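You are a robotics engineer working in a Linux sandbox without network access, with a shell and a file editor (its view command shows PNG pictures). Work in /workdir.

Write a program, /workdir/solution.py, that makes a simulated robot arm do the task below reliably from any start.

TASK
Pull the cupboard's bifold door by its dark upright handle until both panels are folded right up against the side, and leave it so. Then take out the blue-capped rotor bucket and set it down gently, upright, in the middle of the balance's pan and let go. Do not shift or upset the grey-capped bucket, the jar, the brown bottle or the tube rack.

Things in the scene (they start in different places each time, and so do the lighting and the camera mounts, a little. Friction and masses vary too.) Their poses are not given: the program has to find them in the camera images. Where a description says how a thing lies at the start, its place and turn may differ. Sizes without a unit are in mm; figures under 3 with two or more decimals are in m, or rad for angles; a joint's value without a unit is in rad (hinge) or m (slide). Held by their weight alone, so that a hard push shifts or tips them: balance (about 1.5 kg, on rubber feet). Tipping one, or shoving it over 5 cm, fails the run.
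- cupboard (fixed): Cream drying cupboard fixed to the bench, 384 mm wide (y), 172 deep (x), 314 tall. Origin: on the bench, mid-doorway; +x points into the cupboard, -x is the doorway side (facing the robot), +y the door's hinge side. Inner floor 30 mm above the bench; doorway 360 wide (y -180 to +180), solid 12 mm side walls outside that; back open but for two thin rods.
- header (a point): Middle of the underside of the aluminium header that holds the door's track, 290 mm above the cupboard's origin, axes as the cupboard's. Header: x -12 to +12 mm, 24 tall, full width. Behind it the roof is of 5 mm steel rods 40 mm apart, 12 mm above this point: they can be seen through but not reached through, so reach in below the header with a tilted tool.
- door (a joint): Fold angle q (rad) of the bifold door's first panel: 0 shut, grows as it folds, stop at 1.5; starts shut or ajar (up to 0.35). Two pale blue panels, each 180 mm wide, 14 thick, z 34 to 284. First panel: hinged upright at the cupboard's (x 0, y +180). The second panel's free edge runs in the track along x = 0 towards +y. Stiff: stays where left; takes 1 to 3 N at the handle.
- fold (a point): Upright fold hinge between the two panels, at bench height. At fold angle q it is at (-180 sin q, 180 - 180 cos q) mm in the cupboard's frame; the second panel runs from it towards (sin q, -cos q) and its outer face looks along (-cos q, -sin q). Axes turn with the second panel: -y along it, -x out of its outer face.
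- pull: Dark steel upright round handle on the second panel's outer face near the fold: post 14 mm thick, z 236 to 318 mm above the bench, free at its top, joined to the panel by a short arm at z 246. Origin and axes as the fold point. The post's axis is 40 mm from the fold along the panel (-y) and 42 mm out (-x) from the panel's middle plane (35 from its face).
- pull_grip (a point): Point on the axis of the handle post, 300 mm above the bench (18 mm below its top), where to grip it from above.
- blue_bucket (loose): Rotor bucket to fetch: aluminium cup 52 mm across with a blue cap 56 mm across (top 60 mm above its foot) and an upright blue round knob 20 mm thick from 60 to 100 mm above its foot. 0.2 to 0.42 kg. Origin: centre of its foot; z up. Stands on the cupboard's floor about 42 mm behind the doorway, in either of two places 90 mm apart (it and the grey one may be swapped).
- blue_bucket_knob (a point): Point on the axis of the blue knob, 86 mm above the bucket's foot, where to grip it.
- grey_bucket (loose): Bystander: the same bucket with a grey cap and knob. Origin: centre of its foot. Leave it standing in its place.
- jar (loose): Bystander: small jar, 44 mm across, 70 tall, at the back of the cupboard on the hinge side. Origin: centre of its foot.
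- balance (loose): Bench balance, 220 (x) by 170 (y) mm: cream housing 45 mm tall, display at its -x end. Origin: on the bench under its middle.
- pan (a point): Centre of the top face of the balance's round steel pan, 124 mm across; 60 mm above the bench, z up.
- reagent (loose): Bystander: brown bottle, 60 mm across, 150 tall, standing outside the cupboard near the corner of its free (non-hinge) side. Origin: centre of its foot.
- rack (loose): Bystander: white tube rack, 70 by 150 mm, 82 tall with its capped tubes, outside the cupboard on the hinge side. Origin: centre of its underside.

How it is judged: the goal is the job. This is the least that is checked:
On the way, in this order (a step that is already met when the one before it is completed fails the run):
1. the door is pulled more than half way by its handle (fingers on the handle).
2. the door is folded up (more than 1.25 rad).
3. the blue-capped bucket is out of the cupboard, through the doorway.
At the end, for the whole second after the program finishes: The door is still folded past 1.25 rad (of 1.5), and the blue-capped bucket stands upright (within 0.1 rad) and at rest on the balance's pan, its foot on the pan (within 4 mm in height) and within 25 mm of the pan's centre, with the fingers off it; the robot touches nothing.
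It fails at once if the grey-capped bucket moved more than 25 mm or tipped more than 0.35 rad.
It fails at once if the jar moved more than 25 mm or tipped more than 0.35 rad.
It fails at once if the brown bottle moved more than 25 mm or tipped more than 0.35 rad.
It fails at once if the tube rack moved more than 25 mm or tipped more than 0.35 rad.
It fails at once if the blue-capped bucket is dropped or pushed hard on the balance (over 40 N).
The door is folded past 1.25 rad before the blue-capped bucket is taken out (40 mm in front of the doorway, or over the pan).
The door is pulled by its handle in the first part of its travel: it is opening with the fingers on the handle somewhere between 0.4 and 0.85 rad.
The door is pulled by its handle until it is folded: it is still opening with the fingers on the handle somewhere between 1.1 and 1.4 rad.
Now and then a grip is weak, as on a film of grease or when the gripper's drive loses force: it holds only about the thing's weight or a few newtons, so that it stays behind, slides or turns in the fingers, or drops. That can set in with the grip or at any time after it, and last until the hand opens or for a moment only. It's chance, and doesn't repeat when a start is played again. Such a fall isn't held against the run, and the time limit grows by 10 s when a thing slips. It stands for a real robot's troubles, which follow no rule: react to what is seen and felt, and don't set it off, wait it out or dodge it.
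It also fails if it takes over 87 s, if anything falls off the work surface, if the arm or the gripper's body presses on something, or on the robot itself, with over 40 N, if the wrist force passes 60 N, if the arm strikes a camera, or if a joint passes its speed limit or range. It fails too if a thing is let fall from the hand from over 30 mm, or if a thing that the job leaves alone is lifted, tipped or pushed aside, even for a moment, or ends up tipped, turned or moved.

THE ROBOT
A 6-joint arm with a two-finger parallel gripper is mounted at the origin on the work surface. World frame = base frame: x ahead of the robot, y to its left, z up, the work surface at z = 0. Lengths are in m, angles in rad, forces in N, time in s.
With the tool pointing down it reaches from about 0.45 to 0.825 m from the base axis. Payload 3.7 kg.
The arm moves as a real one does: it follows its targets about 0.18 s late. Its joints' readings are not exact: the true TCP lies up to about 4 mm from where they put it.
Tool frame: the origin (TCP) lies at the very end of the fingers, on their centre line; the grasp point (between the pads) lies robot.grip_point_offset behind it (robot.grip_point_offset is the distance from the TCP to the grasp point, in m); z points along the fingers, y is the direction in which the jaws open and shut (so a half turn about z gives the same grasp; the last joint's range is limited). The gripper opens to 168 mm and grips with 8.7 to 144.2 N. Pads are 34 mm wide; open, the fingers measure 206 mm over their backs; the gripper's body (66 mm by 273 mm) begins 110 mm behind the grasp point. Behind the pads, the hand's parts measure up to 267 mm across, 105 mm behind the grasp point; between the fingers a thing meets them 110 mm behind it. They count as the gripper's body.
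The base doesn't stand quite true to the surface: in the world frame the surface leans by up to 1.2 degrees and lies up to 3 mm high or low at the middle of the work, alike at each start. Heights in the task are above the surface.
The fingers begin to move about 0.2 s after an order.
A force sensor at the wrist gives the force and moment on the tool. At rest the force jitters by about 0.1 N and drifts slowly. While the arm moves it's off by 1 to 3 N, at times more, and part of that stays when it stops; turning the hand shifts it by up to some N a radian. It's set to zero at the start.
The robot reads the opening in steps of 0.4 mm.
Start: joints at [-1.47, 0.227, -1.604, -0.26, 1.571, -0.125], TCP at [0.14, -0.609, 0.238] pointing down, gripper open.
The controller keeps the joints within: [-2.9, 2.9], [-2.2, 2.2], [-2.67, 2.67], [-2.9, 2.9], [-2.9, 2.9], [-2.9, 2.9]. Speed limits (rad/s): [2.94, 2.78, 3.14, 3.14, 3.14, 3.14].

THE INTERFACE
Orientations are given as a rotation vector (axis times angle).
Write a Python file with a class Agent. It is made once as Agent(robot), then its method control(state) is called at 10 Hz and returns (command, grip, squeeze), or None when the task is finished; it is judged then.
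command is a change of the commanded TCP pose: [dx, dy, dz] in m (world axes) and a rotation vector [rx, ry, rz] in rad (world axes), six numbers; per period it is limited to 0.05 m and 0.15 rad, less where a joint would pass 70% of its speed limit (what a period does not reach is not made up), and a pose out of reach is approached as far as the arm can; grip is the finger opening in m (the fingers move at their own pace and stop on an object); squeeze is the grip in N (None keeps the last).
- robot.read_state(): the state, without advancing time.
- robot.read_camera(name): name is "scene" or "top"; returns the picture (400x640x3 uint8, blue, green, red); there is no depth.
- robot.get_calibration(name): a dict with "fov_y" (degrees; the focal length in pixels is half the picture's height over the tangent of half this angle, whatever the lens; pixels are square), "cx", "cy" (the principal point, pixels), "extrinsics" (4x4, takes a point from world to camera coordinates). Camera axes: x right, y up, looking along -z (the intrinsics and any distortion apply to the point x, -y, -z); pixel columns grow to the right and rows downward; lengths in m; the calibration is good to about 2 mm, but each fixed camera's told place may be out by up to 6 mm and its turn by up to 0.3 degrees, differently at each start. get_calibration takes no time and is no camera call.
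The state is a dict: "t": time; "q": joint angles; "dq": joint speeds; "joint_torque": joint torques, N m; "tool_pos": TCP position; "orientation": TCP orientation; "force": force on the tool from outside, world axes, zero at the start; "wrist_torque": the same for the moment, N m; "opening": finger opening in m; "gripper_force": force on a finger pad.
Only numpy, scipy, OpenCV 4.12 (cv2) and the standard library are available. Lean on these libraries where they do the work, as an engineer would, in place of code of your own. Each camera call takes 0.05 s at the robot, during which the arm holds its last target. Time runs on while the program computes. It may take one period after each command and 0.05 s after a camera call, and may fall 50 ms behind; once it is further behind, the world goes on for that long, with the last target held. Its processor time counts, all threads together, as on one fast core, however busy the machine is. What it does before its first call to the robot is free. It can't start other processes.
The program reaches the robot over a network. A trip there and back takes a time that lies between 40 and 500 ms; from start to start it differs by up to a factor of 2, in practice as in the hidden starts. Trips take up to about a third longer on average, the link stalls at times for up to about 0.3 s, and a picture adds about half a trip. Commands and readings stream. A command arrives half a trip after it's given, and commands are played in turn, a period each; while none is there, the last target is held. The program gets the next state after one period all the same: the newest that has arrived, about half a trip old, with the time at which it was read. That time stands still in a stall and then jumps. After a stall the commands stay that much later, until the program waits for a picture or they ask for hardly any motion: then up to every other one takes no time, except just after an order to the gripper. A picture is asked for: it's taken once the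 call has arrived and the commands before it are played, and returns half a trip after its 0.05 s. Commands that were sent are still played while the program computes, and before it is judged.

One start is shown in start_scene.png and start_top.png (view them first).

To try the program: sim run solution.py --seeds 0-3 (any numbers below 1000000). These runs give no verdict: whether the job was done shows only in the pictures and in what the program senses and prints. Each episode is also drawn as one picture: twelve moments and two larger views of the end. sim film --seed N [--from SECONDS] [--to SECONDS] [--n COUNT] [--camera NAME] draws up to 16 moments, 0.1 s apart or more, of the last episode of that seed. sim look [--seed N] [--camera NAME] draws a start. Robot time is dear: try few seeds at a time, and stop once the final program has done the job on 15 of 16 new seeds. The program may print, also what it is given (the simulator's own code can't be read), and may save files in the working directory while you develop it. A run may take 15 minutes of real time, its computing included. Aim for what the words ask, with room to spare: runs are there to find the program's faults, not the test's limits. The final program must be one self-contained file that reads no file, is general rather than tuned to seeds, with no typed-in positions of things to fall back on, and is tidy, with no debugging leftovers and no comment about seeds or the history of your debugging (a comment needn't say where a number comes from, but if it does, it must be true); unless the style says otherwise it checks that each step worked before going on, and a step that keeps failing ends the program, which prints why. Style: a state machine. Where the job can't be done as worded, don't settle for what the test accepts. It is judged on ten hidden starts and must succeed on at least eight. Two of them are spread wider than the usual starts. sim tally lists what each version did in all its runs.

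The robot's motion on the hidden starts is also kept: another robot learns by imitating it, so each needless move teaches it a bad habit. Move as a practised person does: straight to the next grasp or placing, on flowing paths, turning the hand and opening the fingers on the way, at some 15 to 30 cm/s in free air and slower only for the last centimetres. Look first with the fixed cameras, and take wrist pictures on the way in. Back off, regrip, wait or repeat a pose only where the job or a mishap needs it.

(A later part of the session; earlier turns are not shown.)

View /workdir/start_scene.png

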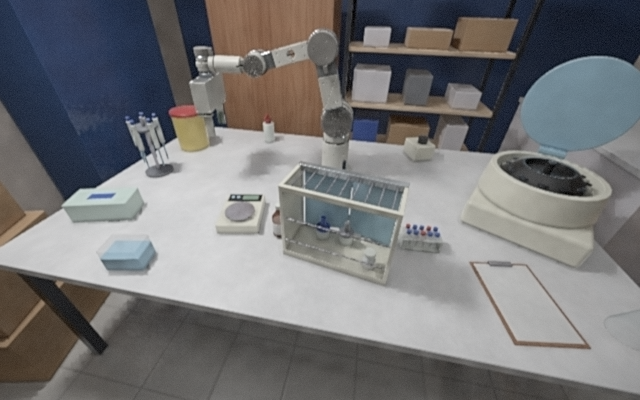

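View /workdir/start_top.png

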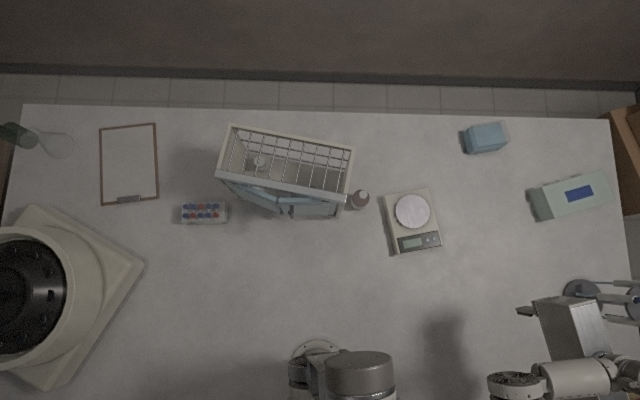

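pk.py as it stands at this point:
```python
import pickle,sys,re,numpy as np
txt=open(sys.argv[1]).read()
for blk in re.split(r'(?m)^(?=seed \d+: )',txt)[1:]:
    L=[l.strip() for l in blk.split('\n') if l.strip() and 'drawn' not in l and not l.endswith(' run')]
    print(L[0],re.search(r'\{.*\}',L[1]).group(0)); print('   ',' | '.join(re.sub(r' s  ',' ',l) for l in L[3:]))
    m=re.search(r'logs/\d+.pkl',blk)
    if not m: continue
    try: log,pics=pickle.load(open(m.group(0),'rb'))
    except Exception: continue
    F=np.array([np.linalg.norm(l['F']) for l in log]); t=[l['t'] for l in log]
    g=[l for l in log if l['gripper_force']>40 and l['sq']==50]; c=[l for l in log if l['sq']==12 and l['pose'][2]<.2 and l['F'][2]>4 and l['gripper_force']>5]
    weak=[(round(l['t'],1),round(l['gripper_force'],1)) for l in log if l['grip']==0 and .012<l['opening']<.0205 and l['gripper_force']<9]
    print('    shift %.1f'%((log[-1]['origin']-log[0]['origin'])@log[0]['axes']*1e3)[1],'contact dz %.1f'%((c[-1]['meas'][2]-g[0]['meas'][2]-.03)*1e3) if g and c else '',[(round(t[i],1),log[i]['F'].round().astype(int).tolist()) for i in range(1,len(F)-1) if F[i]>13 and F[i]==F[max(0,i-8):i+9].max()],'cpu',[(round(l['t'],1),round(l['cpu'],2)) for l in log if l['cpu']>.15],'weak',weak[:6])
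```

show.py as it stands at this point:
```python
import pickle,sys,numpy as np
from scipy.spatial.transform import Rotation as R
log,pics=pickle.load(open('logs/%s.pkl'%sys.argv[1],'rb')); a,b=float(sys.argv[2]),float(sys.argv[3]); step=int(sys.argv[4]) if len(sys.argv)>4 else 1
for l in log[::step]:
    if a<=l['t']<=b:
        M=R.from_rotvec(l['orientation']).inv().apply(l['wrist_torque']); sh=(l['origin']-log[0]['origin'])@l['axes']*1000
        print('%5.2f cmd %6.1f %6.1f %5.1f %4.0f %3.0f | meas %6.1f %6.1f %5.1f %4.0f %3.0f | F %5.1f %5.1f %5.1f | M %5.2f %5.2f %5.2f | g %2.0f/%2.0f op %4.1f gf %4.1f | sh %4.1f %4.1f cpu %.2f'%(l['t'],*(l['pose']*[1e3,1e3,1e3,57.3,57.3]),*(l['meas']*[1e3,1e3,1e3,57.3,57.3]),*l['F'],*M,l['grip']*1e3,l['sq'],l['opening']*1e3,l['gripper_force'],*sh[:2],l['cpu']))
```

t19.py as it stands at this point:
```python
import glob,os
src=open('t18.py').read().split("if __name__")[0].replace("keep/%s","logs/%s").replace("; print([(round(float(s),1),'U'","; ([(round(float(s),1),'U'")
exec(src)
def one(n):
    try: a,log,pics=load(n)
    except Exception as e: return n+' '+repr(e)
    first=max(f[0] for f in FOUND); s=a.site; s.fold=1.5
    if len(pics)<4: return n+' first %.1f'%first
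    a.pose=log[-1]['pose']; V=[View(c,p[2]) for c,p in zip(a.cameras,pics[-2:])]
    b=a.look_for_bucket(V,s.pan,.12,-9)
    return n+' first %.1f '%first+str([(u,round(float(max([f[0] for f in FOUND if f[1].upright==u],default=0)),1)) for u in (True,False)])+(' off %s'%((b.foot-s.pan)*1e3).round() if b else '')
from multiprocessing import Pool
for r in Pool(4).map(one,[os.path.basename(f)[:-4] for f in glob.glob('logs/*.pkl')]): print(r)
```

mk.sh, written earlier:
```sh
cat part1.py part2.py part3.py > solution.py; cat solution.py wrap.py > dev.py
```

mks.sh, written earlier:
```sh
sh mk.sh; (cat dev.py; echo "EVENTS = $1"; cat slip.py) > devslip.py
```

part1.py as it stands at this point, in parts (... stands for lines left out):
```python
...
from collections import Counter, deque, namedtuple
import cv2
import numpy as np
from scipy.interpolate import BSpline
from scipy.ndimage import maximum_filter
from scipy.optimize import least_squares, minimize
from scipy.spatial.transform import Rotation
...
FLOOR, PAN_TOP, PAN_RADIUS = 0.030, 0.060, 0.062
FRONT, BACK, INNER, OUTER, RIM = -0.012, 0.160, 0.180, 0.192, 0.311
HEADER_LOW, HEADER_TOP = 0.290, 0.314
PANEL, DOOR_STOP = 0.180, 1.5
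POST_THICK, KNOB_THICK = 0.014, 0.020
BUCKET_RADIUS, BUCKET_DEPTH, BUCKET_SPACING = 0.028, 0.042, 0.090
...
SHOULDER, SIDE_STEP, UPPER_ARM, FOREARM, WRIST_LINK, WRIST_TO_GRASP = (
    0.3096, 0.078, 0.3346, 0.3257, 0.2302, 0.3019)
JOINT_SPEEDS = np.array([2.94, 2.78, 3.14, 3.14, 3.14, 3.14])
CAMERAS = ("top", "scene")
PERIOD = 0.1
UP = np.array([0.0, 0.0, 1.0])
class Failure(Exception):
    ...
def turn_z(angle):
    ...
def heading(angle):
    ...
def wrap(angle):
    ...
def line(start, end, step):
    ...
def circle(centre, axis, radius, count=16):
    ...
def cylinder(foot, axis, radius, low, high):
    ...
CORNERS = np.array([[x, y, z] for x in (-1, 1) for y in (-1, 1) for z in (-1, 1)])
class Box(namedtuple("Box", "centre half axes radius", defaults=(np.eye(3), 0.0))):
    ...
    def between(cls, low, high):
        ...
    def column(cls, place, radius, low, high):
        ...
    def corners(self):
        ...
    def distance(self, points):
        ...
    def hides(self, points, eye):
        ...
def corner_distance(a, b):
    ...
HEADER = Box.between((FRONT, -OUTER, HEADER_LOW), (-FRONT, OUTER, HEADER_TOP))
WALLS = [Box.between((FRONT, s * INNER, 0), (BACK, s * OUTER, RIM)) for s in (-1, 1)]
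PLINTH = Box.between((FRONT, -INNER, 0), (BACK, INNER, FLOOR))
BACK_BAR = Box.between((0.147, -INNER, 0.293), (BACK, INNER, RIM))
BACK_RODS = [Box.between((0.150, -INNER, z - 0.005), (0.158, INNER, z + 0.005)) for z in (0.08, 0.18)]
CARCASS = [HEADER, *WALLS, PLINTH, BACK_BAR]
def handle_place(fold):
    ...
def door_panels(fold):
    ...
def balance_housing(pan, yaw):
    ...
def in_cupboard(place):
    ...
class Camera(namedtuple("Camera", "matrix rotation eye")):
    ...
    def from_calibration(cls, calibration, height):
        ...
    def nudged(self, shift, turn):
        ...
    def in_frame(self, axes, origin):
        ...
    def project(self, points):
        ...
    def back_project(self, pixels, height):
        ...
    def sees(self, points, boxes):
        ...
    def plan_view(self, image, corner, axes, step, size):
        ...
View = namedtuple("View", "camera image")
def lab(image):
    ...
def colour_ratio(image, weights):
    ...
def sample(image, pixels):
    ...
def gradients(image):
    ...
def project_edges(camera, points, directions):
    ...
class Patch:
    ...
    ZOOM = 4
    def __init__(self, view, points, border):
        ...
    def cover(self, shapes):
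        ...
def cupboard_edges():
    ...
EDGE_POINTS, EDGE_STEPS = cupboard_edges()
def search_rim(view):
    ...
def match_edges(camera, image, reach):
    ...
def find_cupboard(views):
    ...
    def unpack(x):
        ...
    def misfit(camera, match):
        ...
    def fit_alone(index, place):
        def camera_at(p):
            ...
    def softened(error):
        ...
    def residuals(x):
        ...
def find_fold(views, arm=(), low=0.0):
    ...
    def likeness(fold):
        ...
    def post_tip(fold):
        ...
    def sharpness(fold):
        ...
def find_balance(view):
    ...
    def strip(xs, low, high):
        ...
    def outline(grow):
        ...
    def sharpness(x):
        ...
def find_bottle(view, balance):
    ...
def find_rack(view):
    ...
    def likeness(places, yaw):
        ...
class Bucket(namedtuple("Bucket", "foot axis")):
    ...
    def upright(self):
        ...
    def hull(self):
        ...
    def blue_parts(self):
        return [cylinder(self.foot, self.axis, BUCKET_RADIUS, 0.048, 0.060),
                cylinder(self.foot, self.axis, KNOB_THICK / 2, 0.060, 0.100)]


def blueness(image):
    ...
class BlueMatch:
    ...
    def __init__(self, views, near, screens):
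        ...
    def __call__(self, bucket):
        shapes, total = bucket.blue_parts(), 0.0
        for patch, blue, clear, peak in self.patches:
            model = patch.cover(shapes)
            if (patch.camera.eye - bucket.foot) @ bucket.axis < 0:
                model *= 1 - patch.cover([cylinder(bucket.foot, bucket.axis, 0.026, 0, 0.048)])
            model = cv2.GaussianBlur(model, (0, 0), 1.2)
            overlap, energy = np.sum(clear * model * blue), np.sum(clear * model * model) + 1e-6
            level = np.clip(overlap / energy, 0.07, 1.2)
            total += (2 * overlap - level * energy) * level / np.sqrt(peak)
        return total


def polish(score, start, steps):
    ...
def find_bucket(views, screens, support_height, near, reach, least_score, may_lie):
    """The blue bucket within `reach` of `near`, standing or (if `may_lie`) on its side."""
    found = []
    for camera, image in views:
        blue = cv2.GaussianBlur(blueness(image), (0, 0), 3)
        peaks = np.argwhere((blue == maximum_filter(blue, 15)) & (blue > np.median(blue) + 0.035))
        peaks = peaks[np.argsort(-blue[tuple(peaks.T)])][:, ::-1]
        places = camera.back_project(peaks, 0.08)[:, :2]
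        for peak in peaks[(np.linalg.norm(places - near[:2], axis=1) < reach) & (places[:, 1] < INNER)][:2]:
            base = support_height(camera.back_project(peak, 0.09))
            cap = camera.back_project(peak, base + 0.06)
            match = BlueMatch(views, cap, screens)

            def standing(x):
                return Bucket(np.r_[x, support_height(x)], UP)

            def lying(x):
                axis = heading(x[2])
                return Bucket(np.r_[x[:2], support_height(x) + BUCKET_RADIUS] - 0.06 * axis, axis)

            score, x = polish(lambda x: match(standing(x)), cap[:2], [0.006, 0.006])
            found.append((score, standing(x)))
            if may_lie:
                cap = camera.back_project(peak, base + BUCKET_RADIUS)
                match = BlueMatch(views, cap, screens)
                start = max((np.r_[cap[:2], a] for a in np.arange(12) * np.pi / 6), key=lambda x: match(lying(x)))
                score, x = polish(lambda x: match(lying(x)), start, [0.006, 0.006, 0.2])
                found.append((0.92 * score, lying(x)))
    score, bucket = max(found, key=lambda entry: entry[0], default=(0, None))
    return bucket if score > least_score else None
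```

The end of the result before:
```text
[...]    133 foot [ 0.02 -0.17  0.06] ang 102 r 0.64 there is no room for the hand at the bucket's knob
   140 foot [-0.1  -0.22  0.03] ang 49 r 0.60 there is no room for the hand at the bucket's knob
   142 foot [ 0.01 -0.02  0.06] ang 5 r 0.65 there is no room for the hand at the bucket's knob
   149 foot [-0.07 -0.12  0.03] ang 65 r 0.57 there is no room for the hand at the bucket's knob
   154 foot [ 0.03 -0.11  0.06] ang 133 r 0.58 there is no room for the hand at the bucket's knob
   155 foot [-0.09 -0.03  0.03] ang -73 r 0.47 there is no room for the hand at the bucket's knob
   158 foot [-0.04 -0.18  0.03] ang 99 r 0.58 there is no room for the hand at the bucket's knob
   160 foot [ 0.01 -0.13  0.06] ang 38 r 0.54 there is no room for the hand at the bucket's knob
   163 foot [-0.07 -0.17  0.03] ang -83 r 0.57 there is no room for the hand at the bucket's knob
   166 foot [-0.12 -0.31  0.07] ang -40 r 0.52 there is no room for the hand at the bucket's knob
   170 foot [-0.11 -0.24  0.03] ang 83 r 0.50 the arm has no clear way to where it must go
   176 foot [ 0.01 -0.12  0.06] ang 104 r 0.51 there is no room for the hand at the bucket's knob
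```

```bash
cd /workdir && sh mks.sh "{49412:[('carry',22,3,.026)], 94254:[('carry',13,3,.026)], 61330:[('carry',6,3,.026)]}"; cat >> devslip.py <<'E'
_Slip=Agent
class Agent(_Slip):
    def relocate_bucket(s):
        r = yield from super().relocate_bucket()
        globals()['MOST_TILT'] = -1 if '61330' in s._name and s.tries['relocate_bucket']==1 and not s.site.bucket.upright else 1.23
        return r
E
sim run devslip.py --seeds 16,18,22 > o.txt; python3 pk.py o.txt; sim tally | tail -2; cat o.txt | grep -iE "stop|fail|error"
```

```text
seed 16: stopped at 20.42 s: the force at the wrist passed 60 N (20.42 s, 1.23 s of it while the program computed) {'wrist_N': 66.82, 'joint_speed': 0.5}
    logs/49412.pkl | 0.0 survey | 0.0 reach_handle | 5.6 pull_door | 7.8 reach_knob | 11.6 carry | EMULATED carry [-0.067 -0.225  0.163  0.249  0.306] | 14.7 relocate_bucket | The bucket is neither in the fingers nor on the pan. | It lies at [-0.198 -0.372  0.028] in the cupboard's frame. | 17.5 reach_knob
    shift -0.6  [] cpu [(0.0, 1.27), (16.6, 0.17), (17.5, 0.76)] weak [(5.5, 0.0), (14.5, 0.0)]
seed 18: ran (36.39 s, 2.24 s of it while the program computed) {'wrist_N': 25.16, 'joint_speed': 0.49}
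    logs/61330.pkl | 0.0 survey | 0.0 reach_handle | 5.9 pull_door | 8.1 reach_knob | 11.6 carry | EMULATED carry [-0.016 -0.019  0.149  0.26   0.714] | 13.0 relocate_bucket | The bucket is neither in the fingers nor on the pan. | It lies at [-0.085 -0.032  0.028] in the cupboard's frame. | 15.8 reach_knob | 19.2 carry | 20.2 set_down | 22.1 relocate_bucket | The bucket is neither in the fingers nor on the pan. | It lies at [-0.062 -0.125  0.028] in the cupboard's frame. | 24.7 reach_knob | 27.6 carry | 31.1 set_down | 32.8 inspect | Done: the door is at 1.50 rad and the bucket 2 mm from the middle of the pan.
    shift -4.7 contact dz 0.3 [(5.9, [-7, -22, 12]), (32.9, [-1, 4, 17])] cpu [(0.0, 1.31), (15.0, 0.3), (15.8, 0.88), (23.8, 0.34), (24.7, 1.14), (34.3, 0.26)] weak []
seed 22: ran (30.95 s, 2.23 s of it while the program computed) {'wrist_N': 12.83, 'joint_speed': 0.49}
    logs/94254.pkl | 0.0 survey | 0.0 reach_handle | 5.6 pull_door | 8.0 reach_knob | 11.9 carry | EMULATED carry [-0.047 -0.036  0.14   0.097  0.298] | 14.1 relocate_bucket | The bucket is neither in the fingers nor on the pan. | It stands at [-0.111 -0.048  0.   ] in the cupboard's frame. | 16.0 reach_knob | 19.3 carry | 20.1 relocate_bucket | The bucket is neither in the fingers nor on the pan. | It stands at [-0.112 -0.052  0.   ] in the cupboard's frame. | 20.5 reach_knob | 23.4 carry | 25.8 set_down | 27.6 inspect | Done: the door is at 1.50 rad and the bucket 2 mm from the middle of the pan.
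    shift -1.0 contact dz 0.2 [(5.6, [1, -16, 3])] cpu [(0.0, 1.29), (16.0, 1.06), (20.5, 1.28), (28.8, 0.38)] weak []
version 13, devslip.py: 3 runs, on seeds 16,18,22; peak wrist force 67 N, highest fall 54 mm, largest shift of a thing to be left alone 0 mm
The program as it stands hasn't run.
seed 16: stopped at 20.42 s: the force at the wrist passed 60 N (20.42 s, 1.23 s of it while the program computed)
```

```bash
cd /workdir && cp logs/49412.pkl keep/e.pkl; python3 show.py 49412 17.4 21; echo; python3 show.py 94254 18.9 21; sim film --seed 16 --from 15 --to 20.5 --n 12 --camera scene; python3 t18.py e:4 e:2 | cut -c1-500
```

```text
17.42 cmd  -27.2 -498.4 243.6   18  21 | meas  -27.2 -498.9 244.5   18  22 | F   0.8   1.2   0.7 | M  0.00 -0.96 -0.02 | g 46/50 op 46.0 gf  0.0 | sh  0.0 -0.6 cpu 0.00
17.50 cmd  -28.1 -496.7 242.7   18  21 | meas  -27.2 -498.9 244.5   18  22 | F   1.1   1.3   0.7 | M  0.00 -0.94 -0.02 | g 46/50 op 46.0 gf  0.0 | sh  0.0 -0.6 cpu 0.76
18.65 cmd  -30.5 -491.8 239.8   18  20 | meas  -27.2 -498.9 244.5   18  22 | F   1.0   1.2   0.7 | M -0.00 -0.94 -0.02 | g 46/50 op 46.0 gf  0.0 | sh  0.0 -0.6 cpu 0.00
18.75 cmd  -34.6 -483.6 234.9   18  18 | meas  -27.2 -498.9 244.5   18  22 | F   0.9   1.2   0.7 | M -0.00 -0.94 -0.02 | g 46/50 op 46.0 gf  0.0 | sh  0.0 -0.6 cpu 0.00
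18.86 cmd  -40.2 -472.4 227.5   18  15 | meas  -27.5 -499.1 244.4   18  21 | F   0.6   1.0   0.6 | M -0.02 -0.94 -0.01 | g 46/50 op 46.0 gf  0.0 | sh  0.0 -0.6 cpu 0.00
18.96 cmd  -47.2 -458.2 216.8   18  12 | meas  -28.7 -498.4 243.3   18  21 | F   0.8  -0.3   0.7 | M -0.11 -0.95 -0.02 | g 46/50 op 46.0 gf  0.0 | sh  0.0 -0.6 cpu 0.00

18.97 cmd -111.3  -47.6  89.0    2   0 | meas -114.5  -47.5  96.9    2   0 | F   0.4  -0.6  -0.2 | M -0.03  0.01  0.02 | g  0/50 op 46.0 gf  0.0 | sh -0.0 -1.0 cpu 0.00
19.07 cmd -111.3  -47.6  89.0    2   0 | meas -113.5  -47.5  92.3    2   0 | F   0.2  -0.7  -0.6 | M -0.02  0.01  0.02 | g  0/50 op 44.1 gf  0.0 | sh -0.0 -1.0 cpu 0.00
19.17 cmd -111.3  -47.6  89.0    2   0 | meas -112.4  -47.8  90.6    2   0 | F   0.7  -0.6   0.3 | M -0.04  0.01  0.02 | g  0/50 op 31.4 gf  0.0 | sh -0.0 -1.0 cpu 0.00
19.26 cmd -111.4  -47.7  91.7    2  -0 | meas -111.6  -48.0  90.6    2   0 | F   0.3  -1.6  -3.0 | M -0.27  0.01 -0.00 | g  0/50 op 19.1 gf 50.2 | sh -0.0 -1.0 cpu 0.00
19.35 cmd -111.5  -49.5  99.5    2  -0 | meas -111.4  -48.1  90.6    2   0 | F   0.1  -0.1  -3.4 | M -0.03 -0.04  0.01 | g  0/50 op 19.1 gf 50.0 | sh -0.0 -1.0 cpu 0.00
19.47 cmd -111.8  -55.6 111.3    2  -0 | meas -111.2  -48.1  90.6    2   0 | F  -0.5   0.0  -0.6 | M  0.03 -0.14  0.00 | g  0/50 op 19.4 gf 16.5 | sh -0.0 -1.0 cpu 0.00
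19.57 cmd -112.5  -67.2 123.0    2  -0 | meas -111.0  -48.1  90.8    2   0 | F   1.1   0.0  -0.8 | M -0.02  0.13  0.02 | g  0/50 op 19.8 gf  9.6 | sh -0.0 -1.0 cpu 0.00
19.67 cmd -113.5  -85.9 132.6    2  -0 | meas -112.1  -48.0  91.9    2  -0 | F   0.2  -0.0  -1.9 | M -0.06  0.04  0.01 | g  0/50 op 19.8 gf  9.5 | sh -0.0 -1.0 cpu 0.00
19.76 cmd -114.5 -108.6 139.4    2  -0 | meas -112.6  -49.3  97.1    2  -0 | F  -0.3   1.3  -2.6 | M  0.18 -0.01  0.00 | g  0/50 op 19.4 gf  9.5 | sh -0.0 -1.0 cpu 0.00
19.86 cmd -115.3 -131.8 143.8    2  -0 | meas -112.1  -54.0 107.2    2  -0 | F   0.6   0.7  -0.9 | M  0.25  0.00  0.03 | g  0/50 op 19.1 gf  9.4 | sh -0.0 -1.0 cpu 0.00
19.97 cmd -115.6 -143.5 145.3    2  -1 | meas -111.3  -64.9 120.4    2   0 | F   1.5   0.6   0.0 | M  0.13  0.02  0.02 | g  0/50 op  2.6 gf  0.0 | sh -0.0 -1.0 cpu 0.00
20.06 cmd -115.6 -143.5 145.3    2  -1 | meas -111.3  -79.5 130.3    2   0 | F   1.5   0.8  -0.6 | M  0.10  0.02  0.03 | g 46/50 op  0.4 gf  0.0 | sh -0.0 -1.0 cpu 0.00
20.17 cmd -115.6 -143.5 145.3    2  -1 | meas -111.9 -101.7 139.1    2   0 | F   0.8  -0.3   0.9 | M  0.02  0.00  0.03 | g 46/50 op  0.4 gf  0.0 | sh -0.0 -1.0 cpu 0.00
20.27 cmd -115.6 -143.5 145.3    2  -1 | meas -112.9 -122.9 144.2    2   0 | F  -0.7  -2.0   0.8 | M -0.21 -0.01  0.01 | g 46/50 op  0.4 gf  0.0 | sh -0.0 -1.0 cpu 0.00
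20.37 cmd -115.6 -143.5 145.3    2  -1 | meas -114.0 -137.3 146.7    1  -0 | F   1.2  -2.6   1.5 | M -0.30  0.00  0.02 | g 46/50 op  0.4 gf  0.0 | sh -0.0 -1.0 cpu 0.00
20.48 cmd -115.6 -140.8 145.1    2  -0 | meas -115.0 -142.2 146.5    1  -0 | F   0.7  -1.1   0.5 | M -0.14  0.00  0.03 | g 46/50 op  3.0 gf  0.0 | sh -0.0 -1.0 cpu 1.28
picture: /workdir/pics/part_1_16.png
[(15.5, 'U', [44.0, 11.0, 30.0], [0.0, 0.0, 1.0]), (15.0, 'U', [45.0, 11.0, 30.0], [0.0, 0.0, 1.0])]
[(11.6, 'U', [-137.0, -351.0, 0.0], [0.0, 0.0, 1.0]), (12.6, 'L', [-198.0, -372.0, 28.0], [0.95, 0.3, 0.0]), (11.5, 'U', [-139.0, -351.0, 0.0], [0.0, 0.0, 1.0]), (12.5, 'L', [-197.0, -373.0, 28.0], [0.95, 0.33, 0.0])]
[(15.5, 'U', [44.0, 11.0, 30.0], [0.0, 0.0, 1.0]), (15.0, 'U', [45.0, 11.0, 30.0], [0.0, 0.0, 1.0])]
[(11.8, 'U', [-137.0, -351.0, 0.0], [0.0, 0.0, 1.0]), (12.7, 'L', [-197.0, -373.0, 28.0], [0.95, 0.31, 0.0]), (11.8, 'U', [-139.0, -352.0, 0.0], [0.0, 0.0, 1.0]), (12.7, 'L', [-197.0, -373.0, 28.0], [0.95, 0.31, 0.0])]
```

View /workdir/pics/part_1_16.png

View /workdir/a.png

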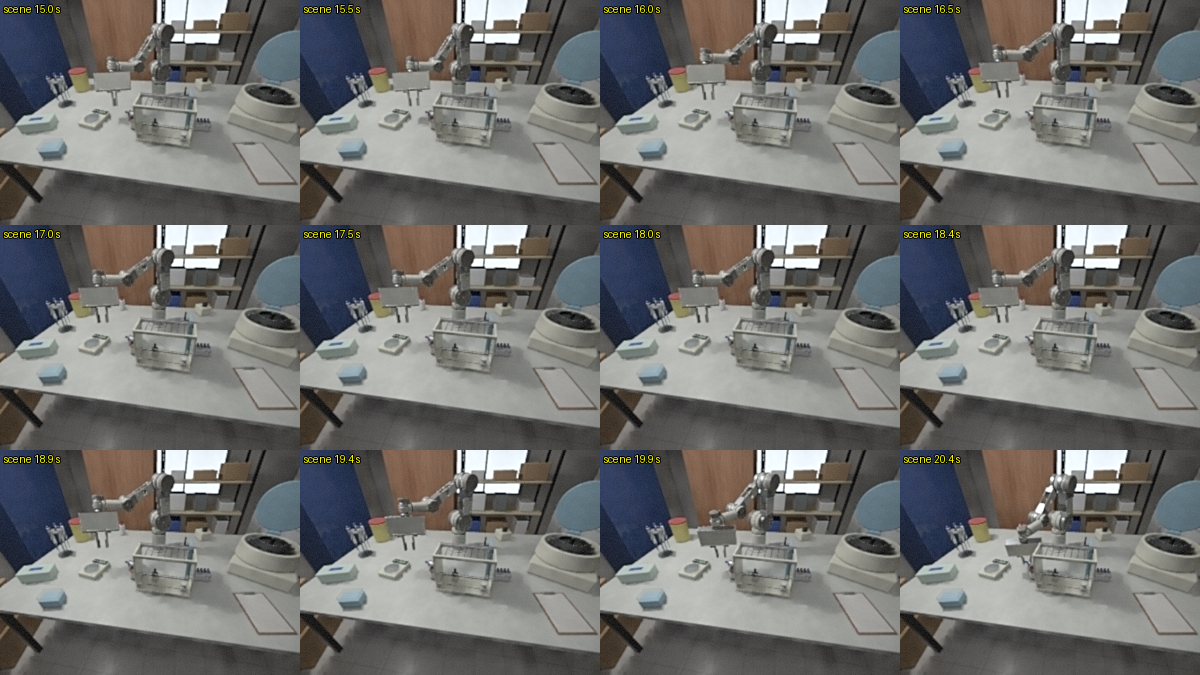

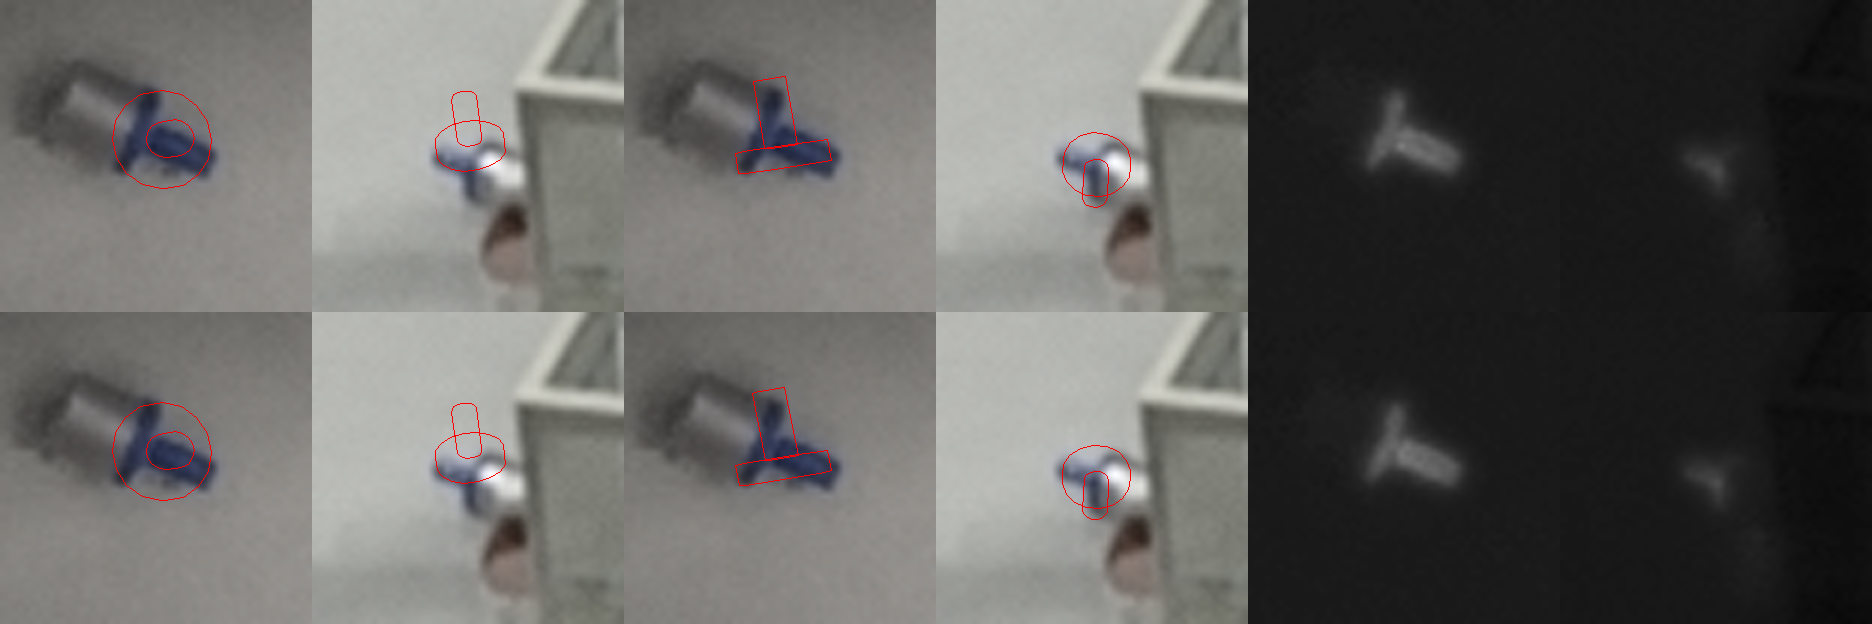

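```bash
cd /workdir && python3 - <<'E'
s=open('part1.py').read()
a=s.index("            if may_lie:\n"); b=s.index("    score, bucket = max(found, key")
s=s[:a]+'''            if may_lie and score > least_score / 2:
                # On its side the blue parts form a T, which fits fairly well at a third of a turn too.
                cap = camera.back_project(peak, base + BUCKET_RADIUS)
                match = BlueMatch(views, cap, screens)
                yaw = max(np.arange(12) * np.pi / 6, key=lambda yaw: match(lying(np.r_[cap[:2], yaw])))
                for third in (0, 2.1, -2.1):
                    score, x = polish(lambda x: match(lying(x)), np.r_[cap[:2], yaw + third], [0.006, 0.006, 0.3])
                    found.append((0.92 * score, lying(x)))
'''+s[b:]
s=s.replace("BUCKET_RADIUS] - 0.06 * axis, axis)","BUCKET_RADIUS] - 0.068 * axis, axis)")
s=s.replace("cylinder(self.foot, self.axis, BUCKET_RADIUS, 0.048, 0.060)","cylinder(self.foot, self.axis, BUCKET_RADIUS, 0.050, 0.060)").replace("0.026, 0, 0.048)","0.026, 0, 0.050)")
open('part1.py','w').write(s)
E
sh mk.sh; cp logs/61330.pkl keep/f.pkl; cp logs/94254.pkl keep/g.pkl; python3 t18.py e:4 a:2 b:2 f:6 f:2 g:4 | cut -c1-600 | sed -n 'n;p';  OMP_NUM_THREADS=1 python3 t19.py
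```

View /workdir/a.png

```text
[(11.5, 'U', [-137.0, -351.0, 0.0], [0.0, 0.0, 1.0]), (15.4, 'L', [-120.0, -284.0, 28.0], [-0.25, -0.97, 0.0]), (12.5, 'L', [-199.0, -374.0, 28.0], [0.95, 0.32, 0.0]), (12.3, 'L', [-94.0, -402.0, 28.0], [-0.66, 0.75, 0.0]), (11.5, 'U', [-140.0, -352.0, 0.0], [0.0, 0.0, 1.0]), (12.5, 'L', [-199.0, -374.0, 28.0], [0.95, 0.32, 0.0]), (12.2, 'L', [-95.0, -403.0, 28.0], [-0.64, 0.77, 0.0]), (15.4, 'L', [-120.0, -284.0, 28.0], [-0.25, -0.97, 0.0])]
[(16.2, 'U', [-146.0, -30.0, 0.0], [0.0, 0.0, 1.0]), (19.7, 'L', [-77.0, -33.0, 28.0], [-0.99, 0.11, 0.0]), (16.3, 'L', [-168.0, 34.0, 28.0], [0.41, -0.91, 0.0]), (16.3, 'L', [-184.0, -81.0, 28.0], [0.61, 0.79, 0.0]), (0.1, 'U', [46.0, -261.0, 0.0], [0.0, 0.0, 1.0]), (16.5, 'U', [-146.0, -29.0, 0.0], [0.0, 0.0, 1.0]), (14.2, 'L', [-220.0, -4.0, 28.0], [0.96, -0.27, 0.0]), (19.7, 'L', [-77.0, -33.0, 28.0], [-0.99, 0.11, 0.0]), (19.7, 'L', [-77.0, -33.0, 28.0], [-0.99, 0.12, 0.0])]
[(10.4, 'U', [-73.0, -254.0, 0.0], [0.0, 0.0, 1.0]), (11.7, 'L', [-54.0, -325.0, 28.0], [-0.21, 0.98, 0.0]), (9.5, 'L', [-20.0, -214.0, 28.0], [-0.7, -0.72, 0.0]), (9.7, 'L', [-134.0, -238.0, 28.0], [0.93, -0.36, 0.0]), (0.0, 'U', [-844.0, -588.0, 0.0], [0.0, 0.0, 1.0]), (0.7, 'U', [29.0, -412.0, 60.0], [0.0, 0.0, 1.0]), (2.4, 'L', [43.0, -485.0, 88.0], [-0.25, 0.97, 0.0]), (2.1, 'L', [-34.0, -395.0, 88.0], [0.93, -0.36, 0.0]), (2.1, 'L', [-34.0, -399.0, 88.0], [0.95, -0.31, 0.0])]
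[(17.7, 'U', [-122.0, -92.0, 0.0], [0.0, 0.0, 1.0]), (22.2, 'L', [-61.0, -124.0, 28.0], [-0.86, 0.5, 0.0]), (18.3, 'L', [-120.0, -25.0, 28.0], [0.03, -1.0, 0.0]), (18.5, 'L', [-179.0, -122.0, 28.0], [0.89, 0.45, 0.0]), (0.1, 'U', [44.0, -260.0, 0.0], [0.0, 0.0, 1.0]), (18.4, 'U', [-122.0, -93.0, 0.0], [0.0, 0.0, 1.0]), (16.2, 'L', [-189.0, -52.0, 28.0], [0.88, -0.48, 0.0]), (22.1, 'L', [-62.0, -126.0, 28.0], [-0.85, 0.52, 0.0]), (18.2, 'L', [-120.0, -25.0, 28.0], [0.03, -1.0, 0.0])]
[(16.3, 'U', [-154.0, -34.0, 0.0], [0.0, 0.0, 1.0]), (19.9, 'L', [-84.0, -31.0, 28.0], [-1.0, 0.03, 0.0]), (16.4, 'L', [-181.0, 28.0, 28.0], [0.49, -0.87, 0.0]), (16.5, 'L', [-187.0, -87.0, 28.0], [0.54, 0.84, 0.0]), (0.1, 'U', [46.0, -261.0, 0.0], [0.0, 0.0, 1.0]), (16.8, 'U', [-154.0, -33.0, 0.0], [0.0, 0.0, 1.0]), (14.2, 'L', [-233.0, -33.0, 28.0], [1.0, 0.05, 0.0]), (19.9, 'L', [-84.0, -30.0, 28.0], [-1.0, 0.02, 0.0]), (16.4, 'L', [-180.0, 28.0, 28.0], [0.47, -0.88, 0.0])]
[(-2.2, 'U', [-6.0, -436.0, 60.0], [0.0, 0.0, 1.0]), (-0.0, 'U', [571.0, -448.0, 0.0], [0.0, 0.0, 1.0]), (10.4, 'U', [-110.0, -56.0, 0.0], [0.0, 0.0, 1.0]), (9.4, 'L', [-203.0, -25.0, 28.0], [0.82, -0.57, 0.0]), (9.4, 'L', [-203.0, -91.0, 28.0], [0.84, 0.54, 0.0]), (9.4, 'L', [-204.0, -27.0, 28.0], [0.84, -0.55, 0.0])]
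37954 first 27.2 [(True, 38.9), (False, 26.3)] off [ 0. -1.  0.]
19163 first 17.7 [(True, 51.9), (False, 35.0)] off [2. 7. 0.]
20028 first 7.9 [(True, 34.6), (False, 26.1)] off [ 3. -1.  0.]
11880 first 26.0
61330 first 16.9 [(True, 29.6), (False, 20.3)] off [ 1. -1.  0.]
96285 first 18.0 [(True, 15.3), (False, 11.6)] off [ 3. -0.  0.]
49412 first 15.6 [(True, 0.0), (False, 0.0)]
32349 first 18.9 [(True, 28.1), (False, 20.6)] off [-1.  1.  0.]
22632 first 10.6 [(True, 8.9), (False, 8.0)] off [0. 0. 0.]
69550 first 10.0
94254 first 10.8 [(True, 15.2), (False, 13.1)] off [ 0. -1.  0.]
31917 first 20.1 [(True, 12.1), (False, 9.4)] off [3. 2. 0.]
22007 first 14.6 [(True, 13.1), (False, 10.7)] off [ 4. -1.  0.]
23654 first 9.8 [(True, 7.9), (False, 5.5)] off [3. 2. 0.]
71677 first 11.7 [(True, 17.9), (False, 15.4)] off [7. 0. 0.]
```

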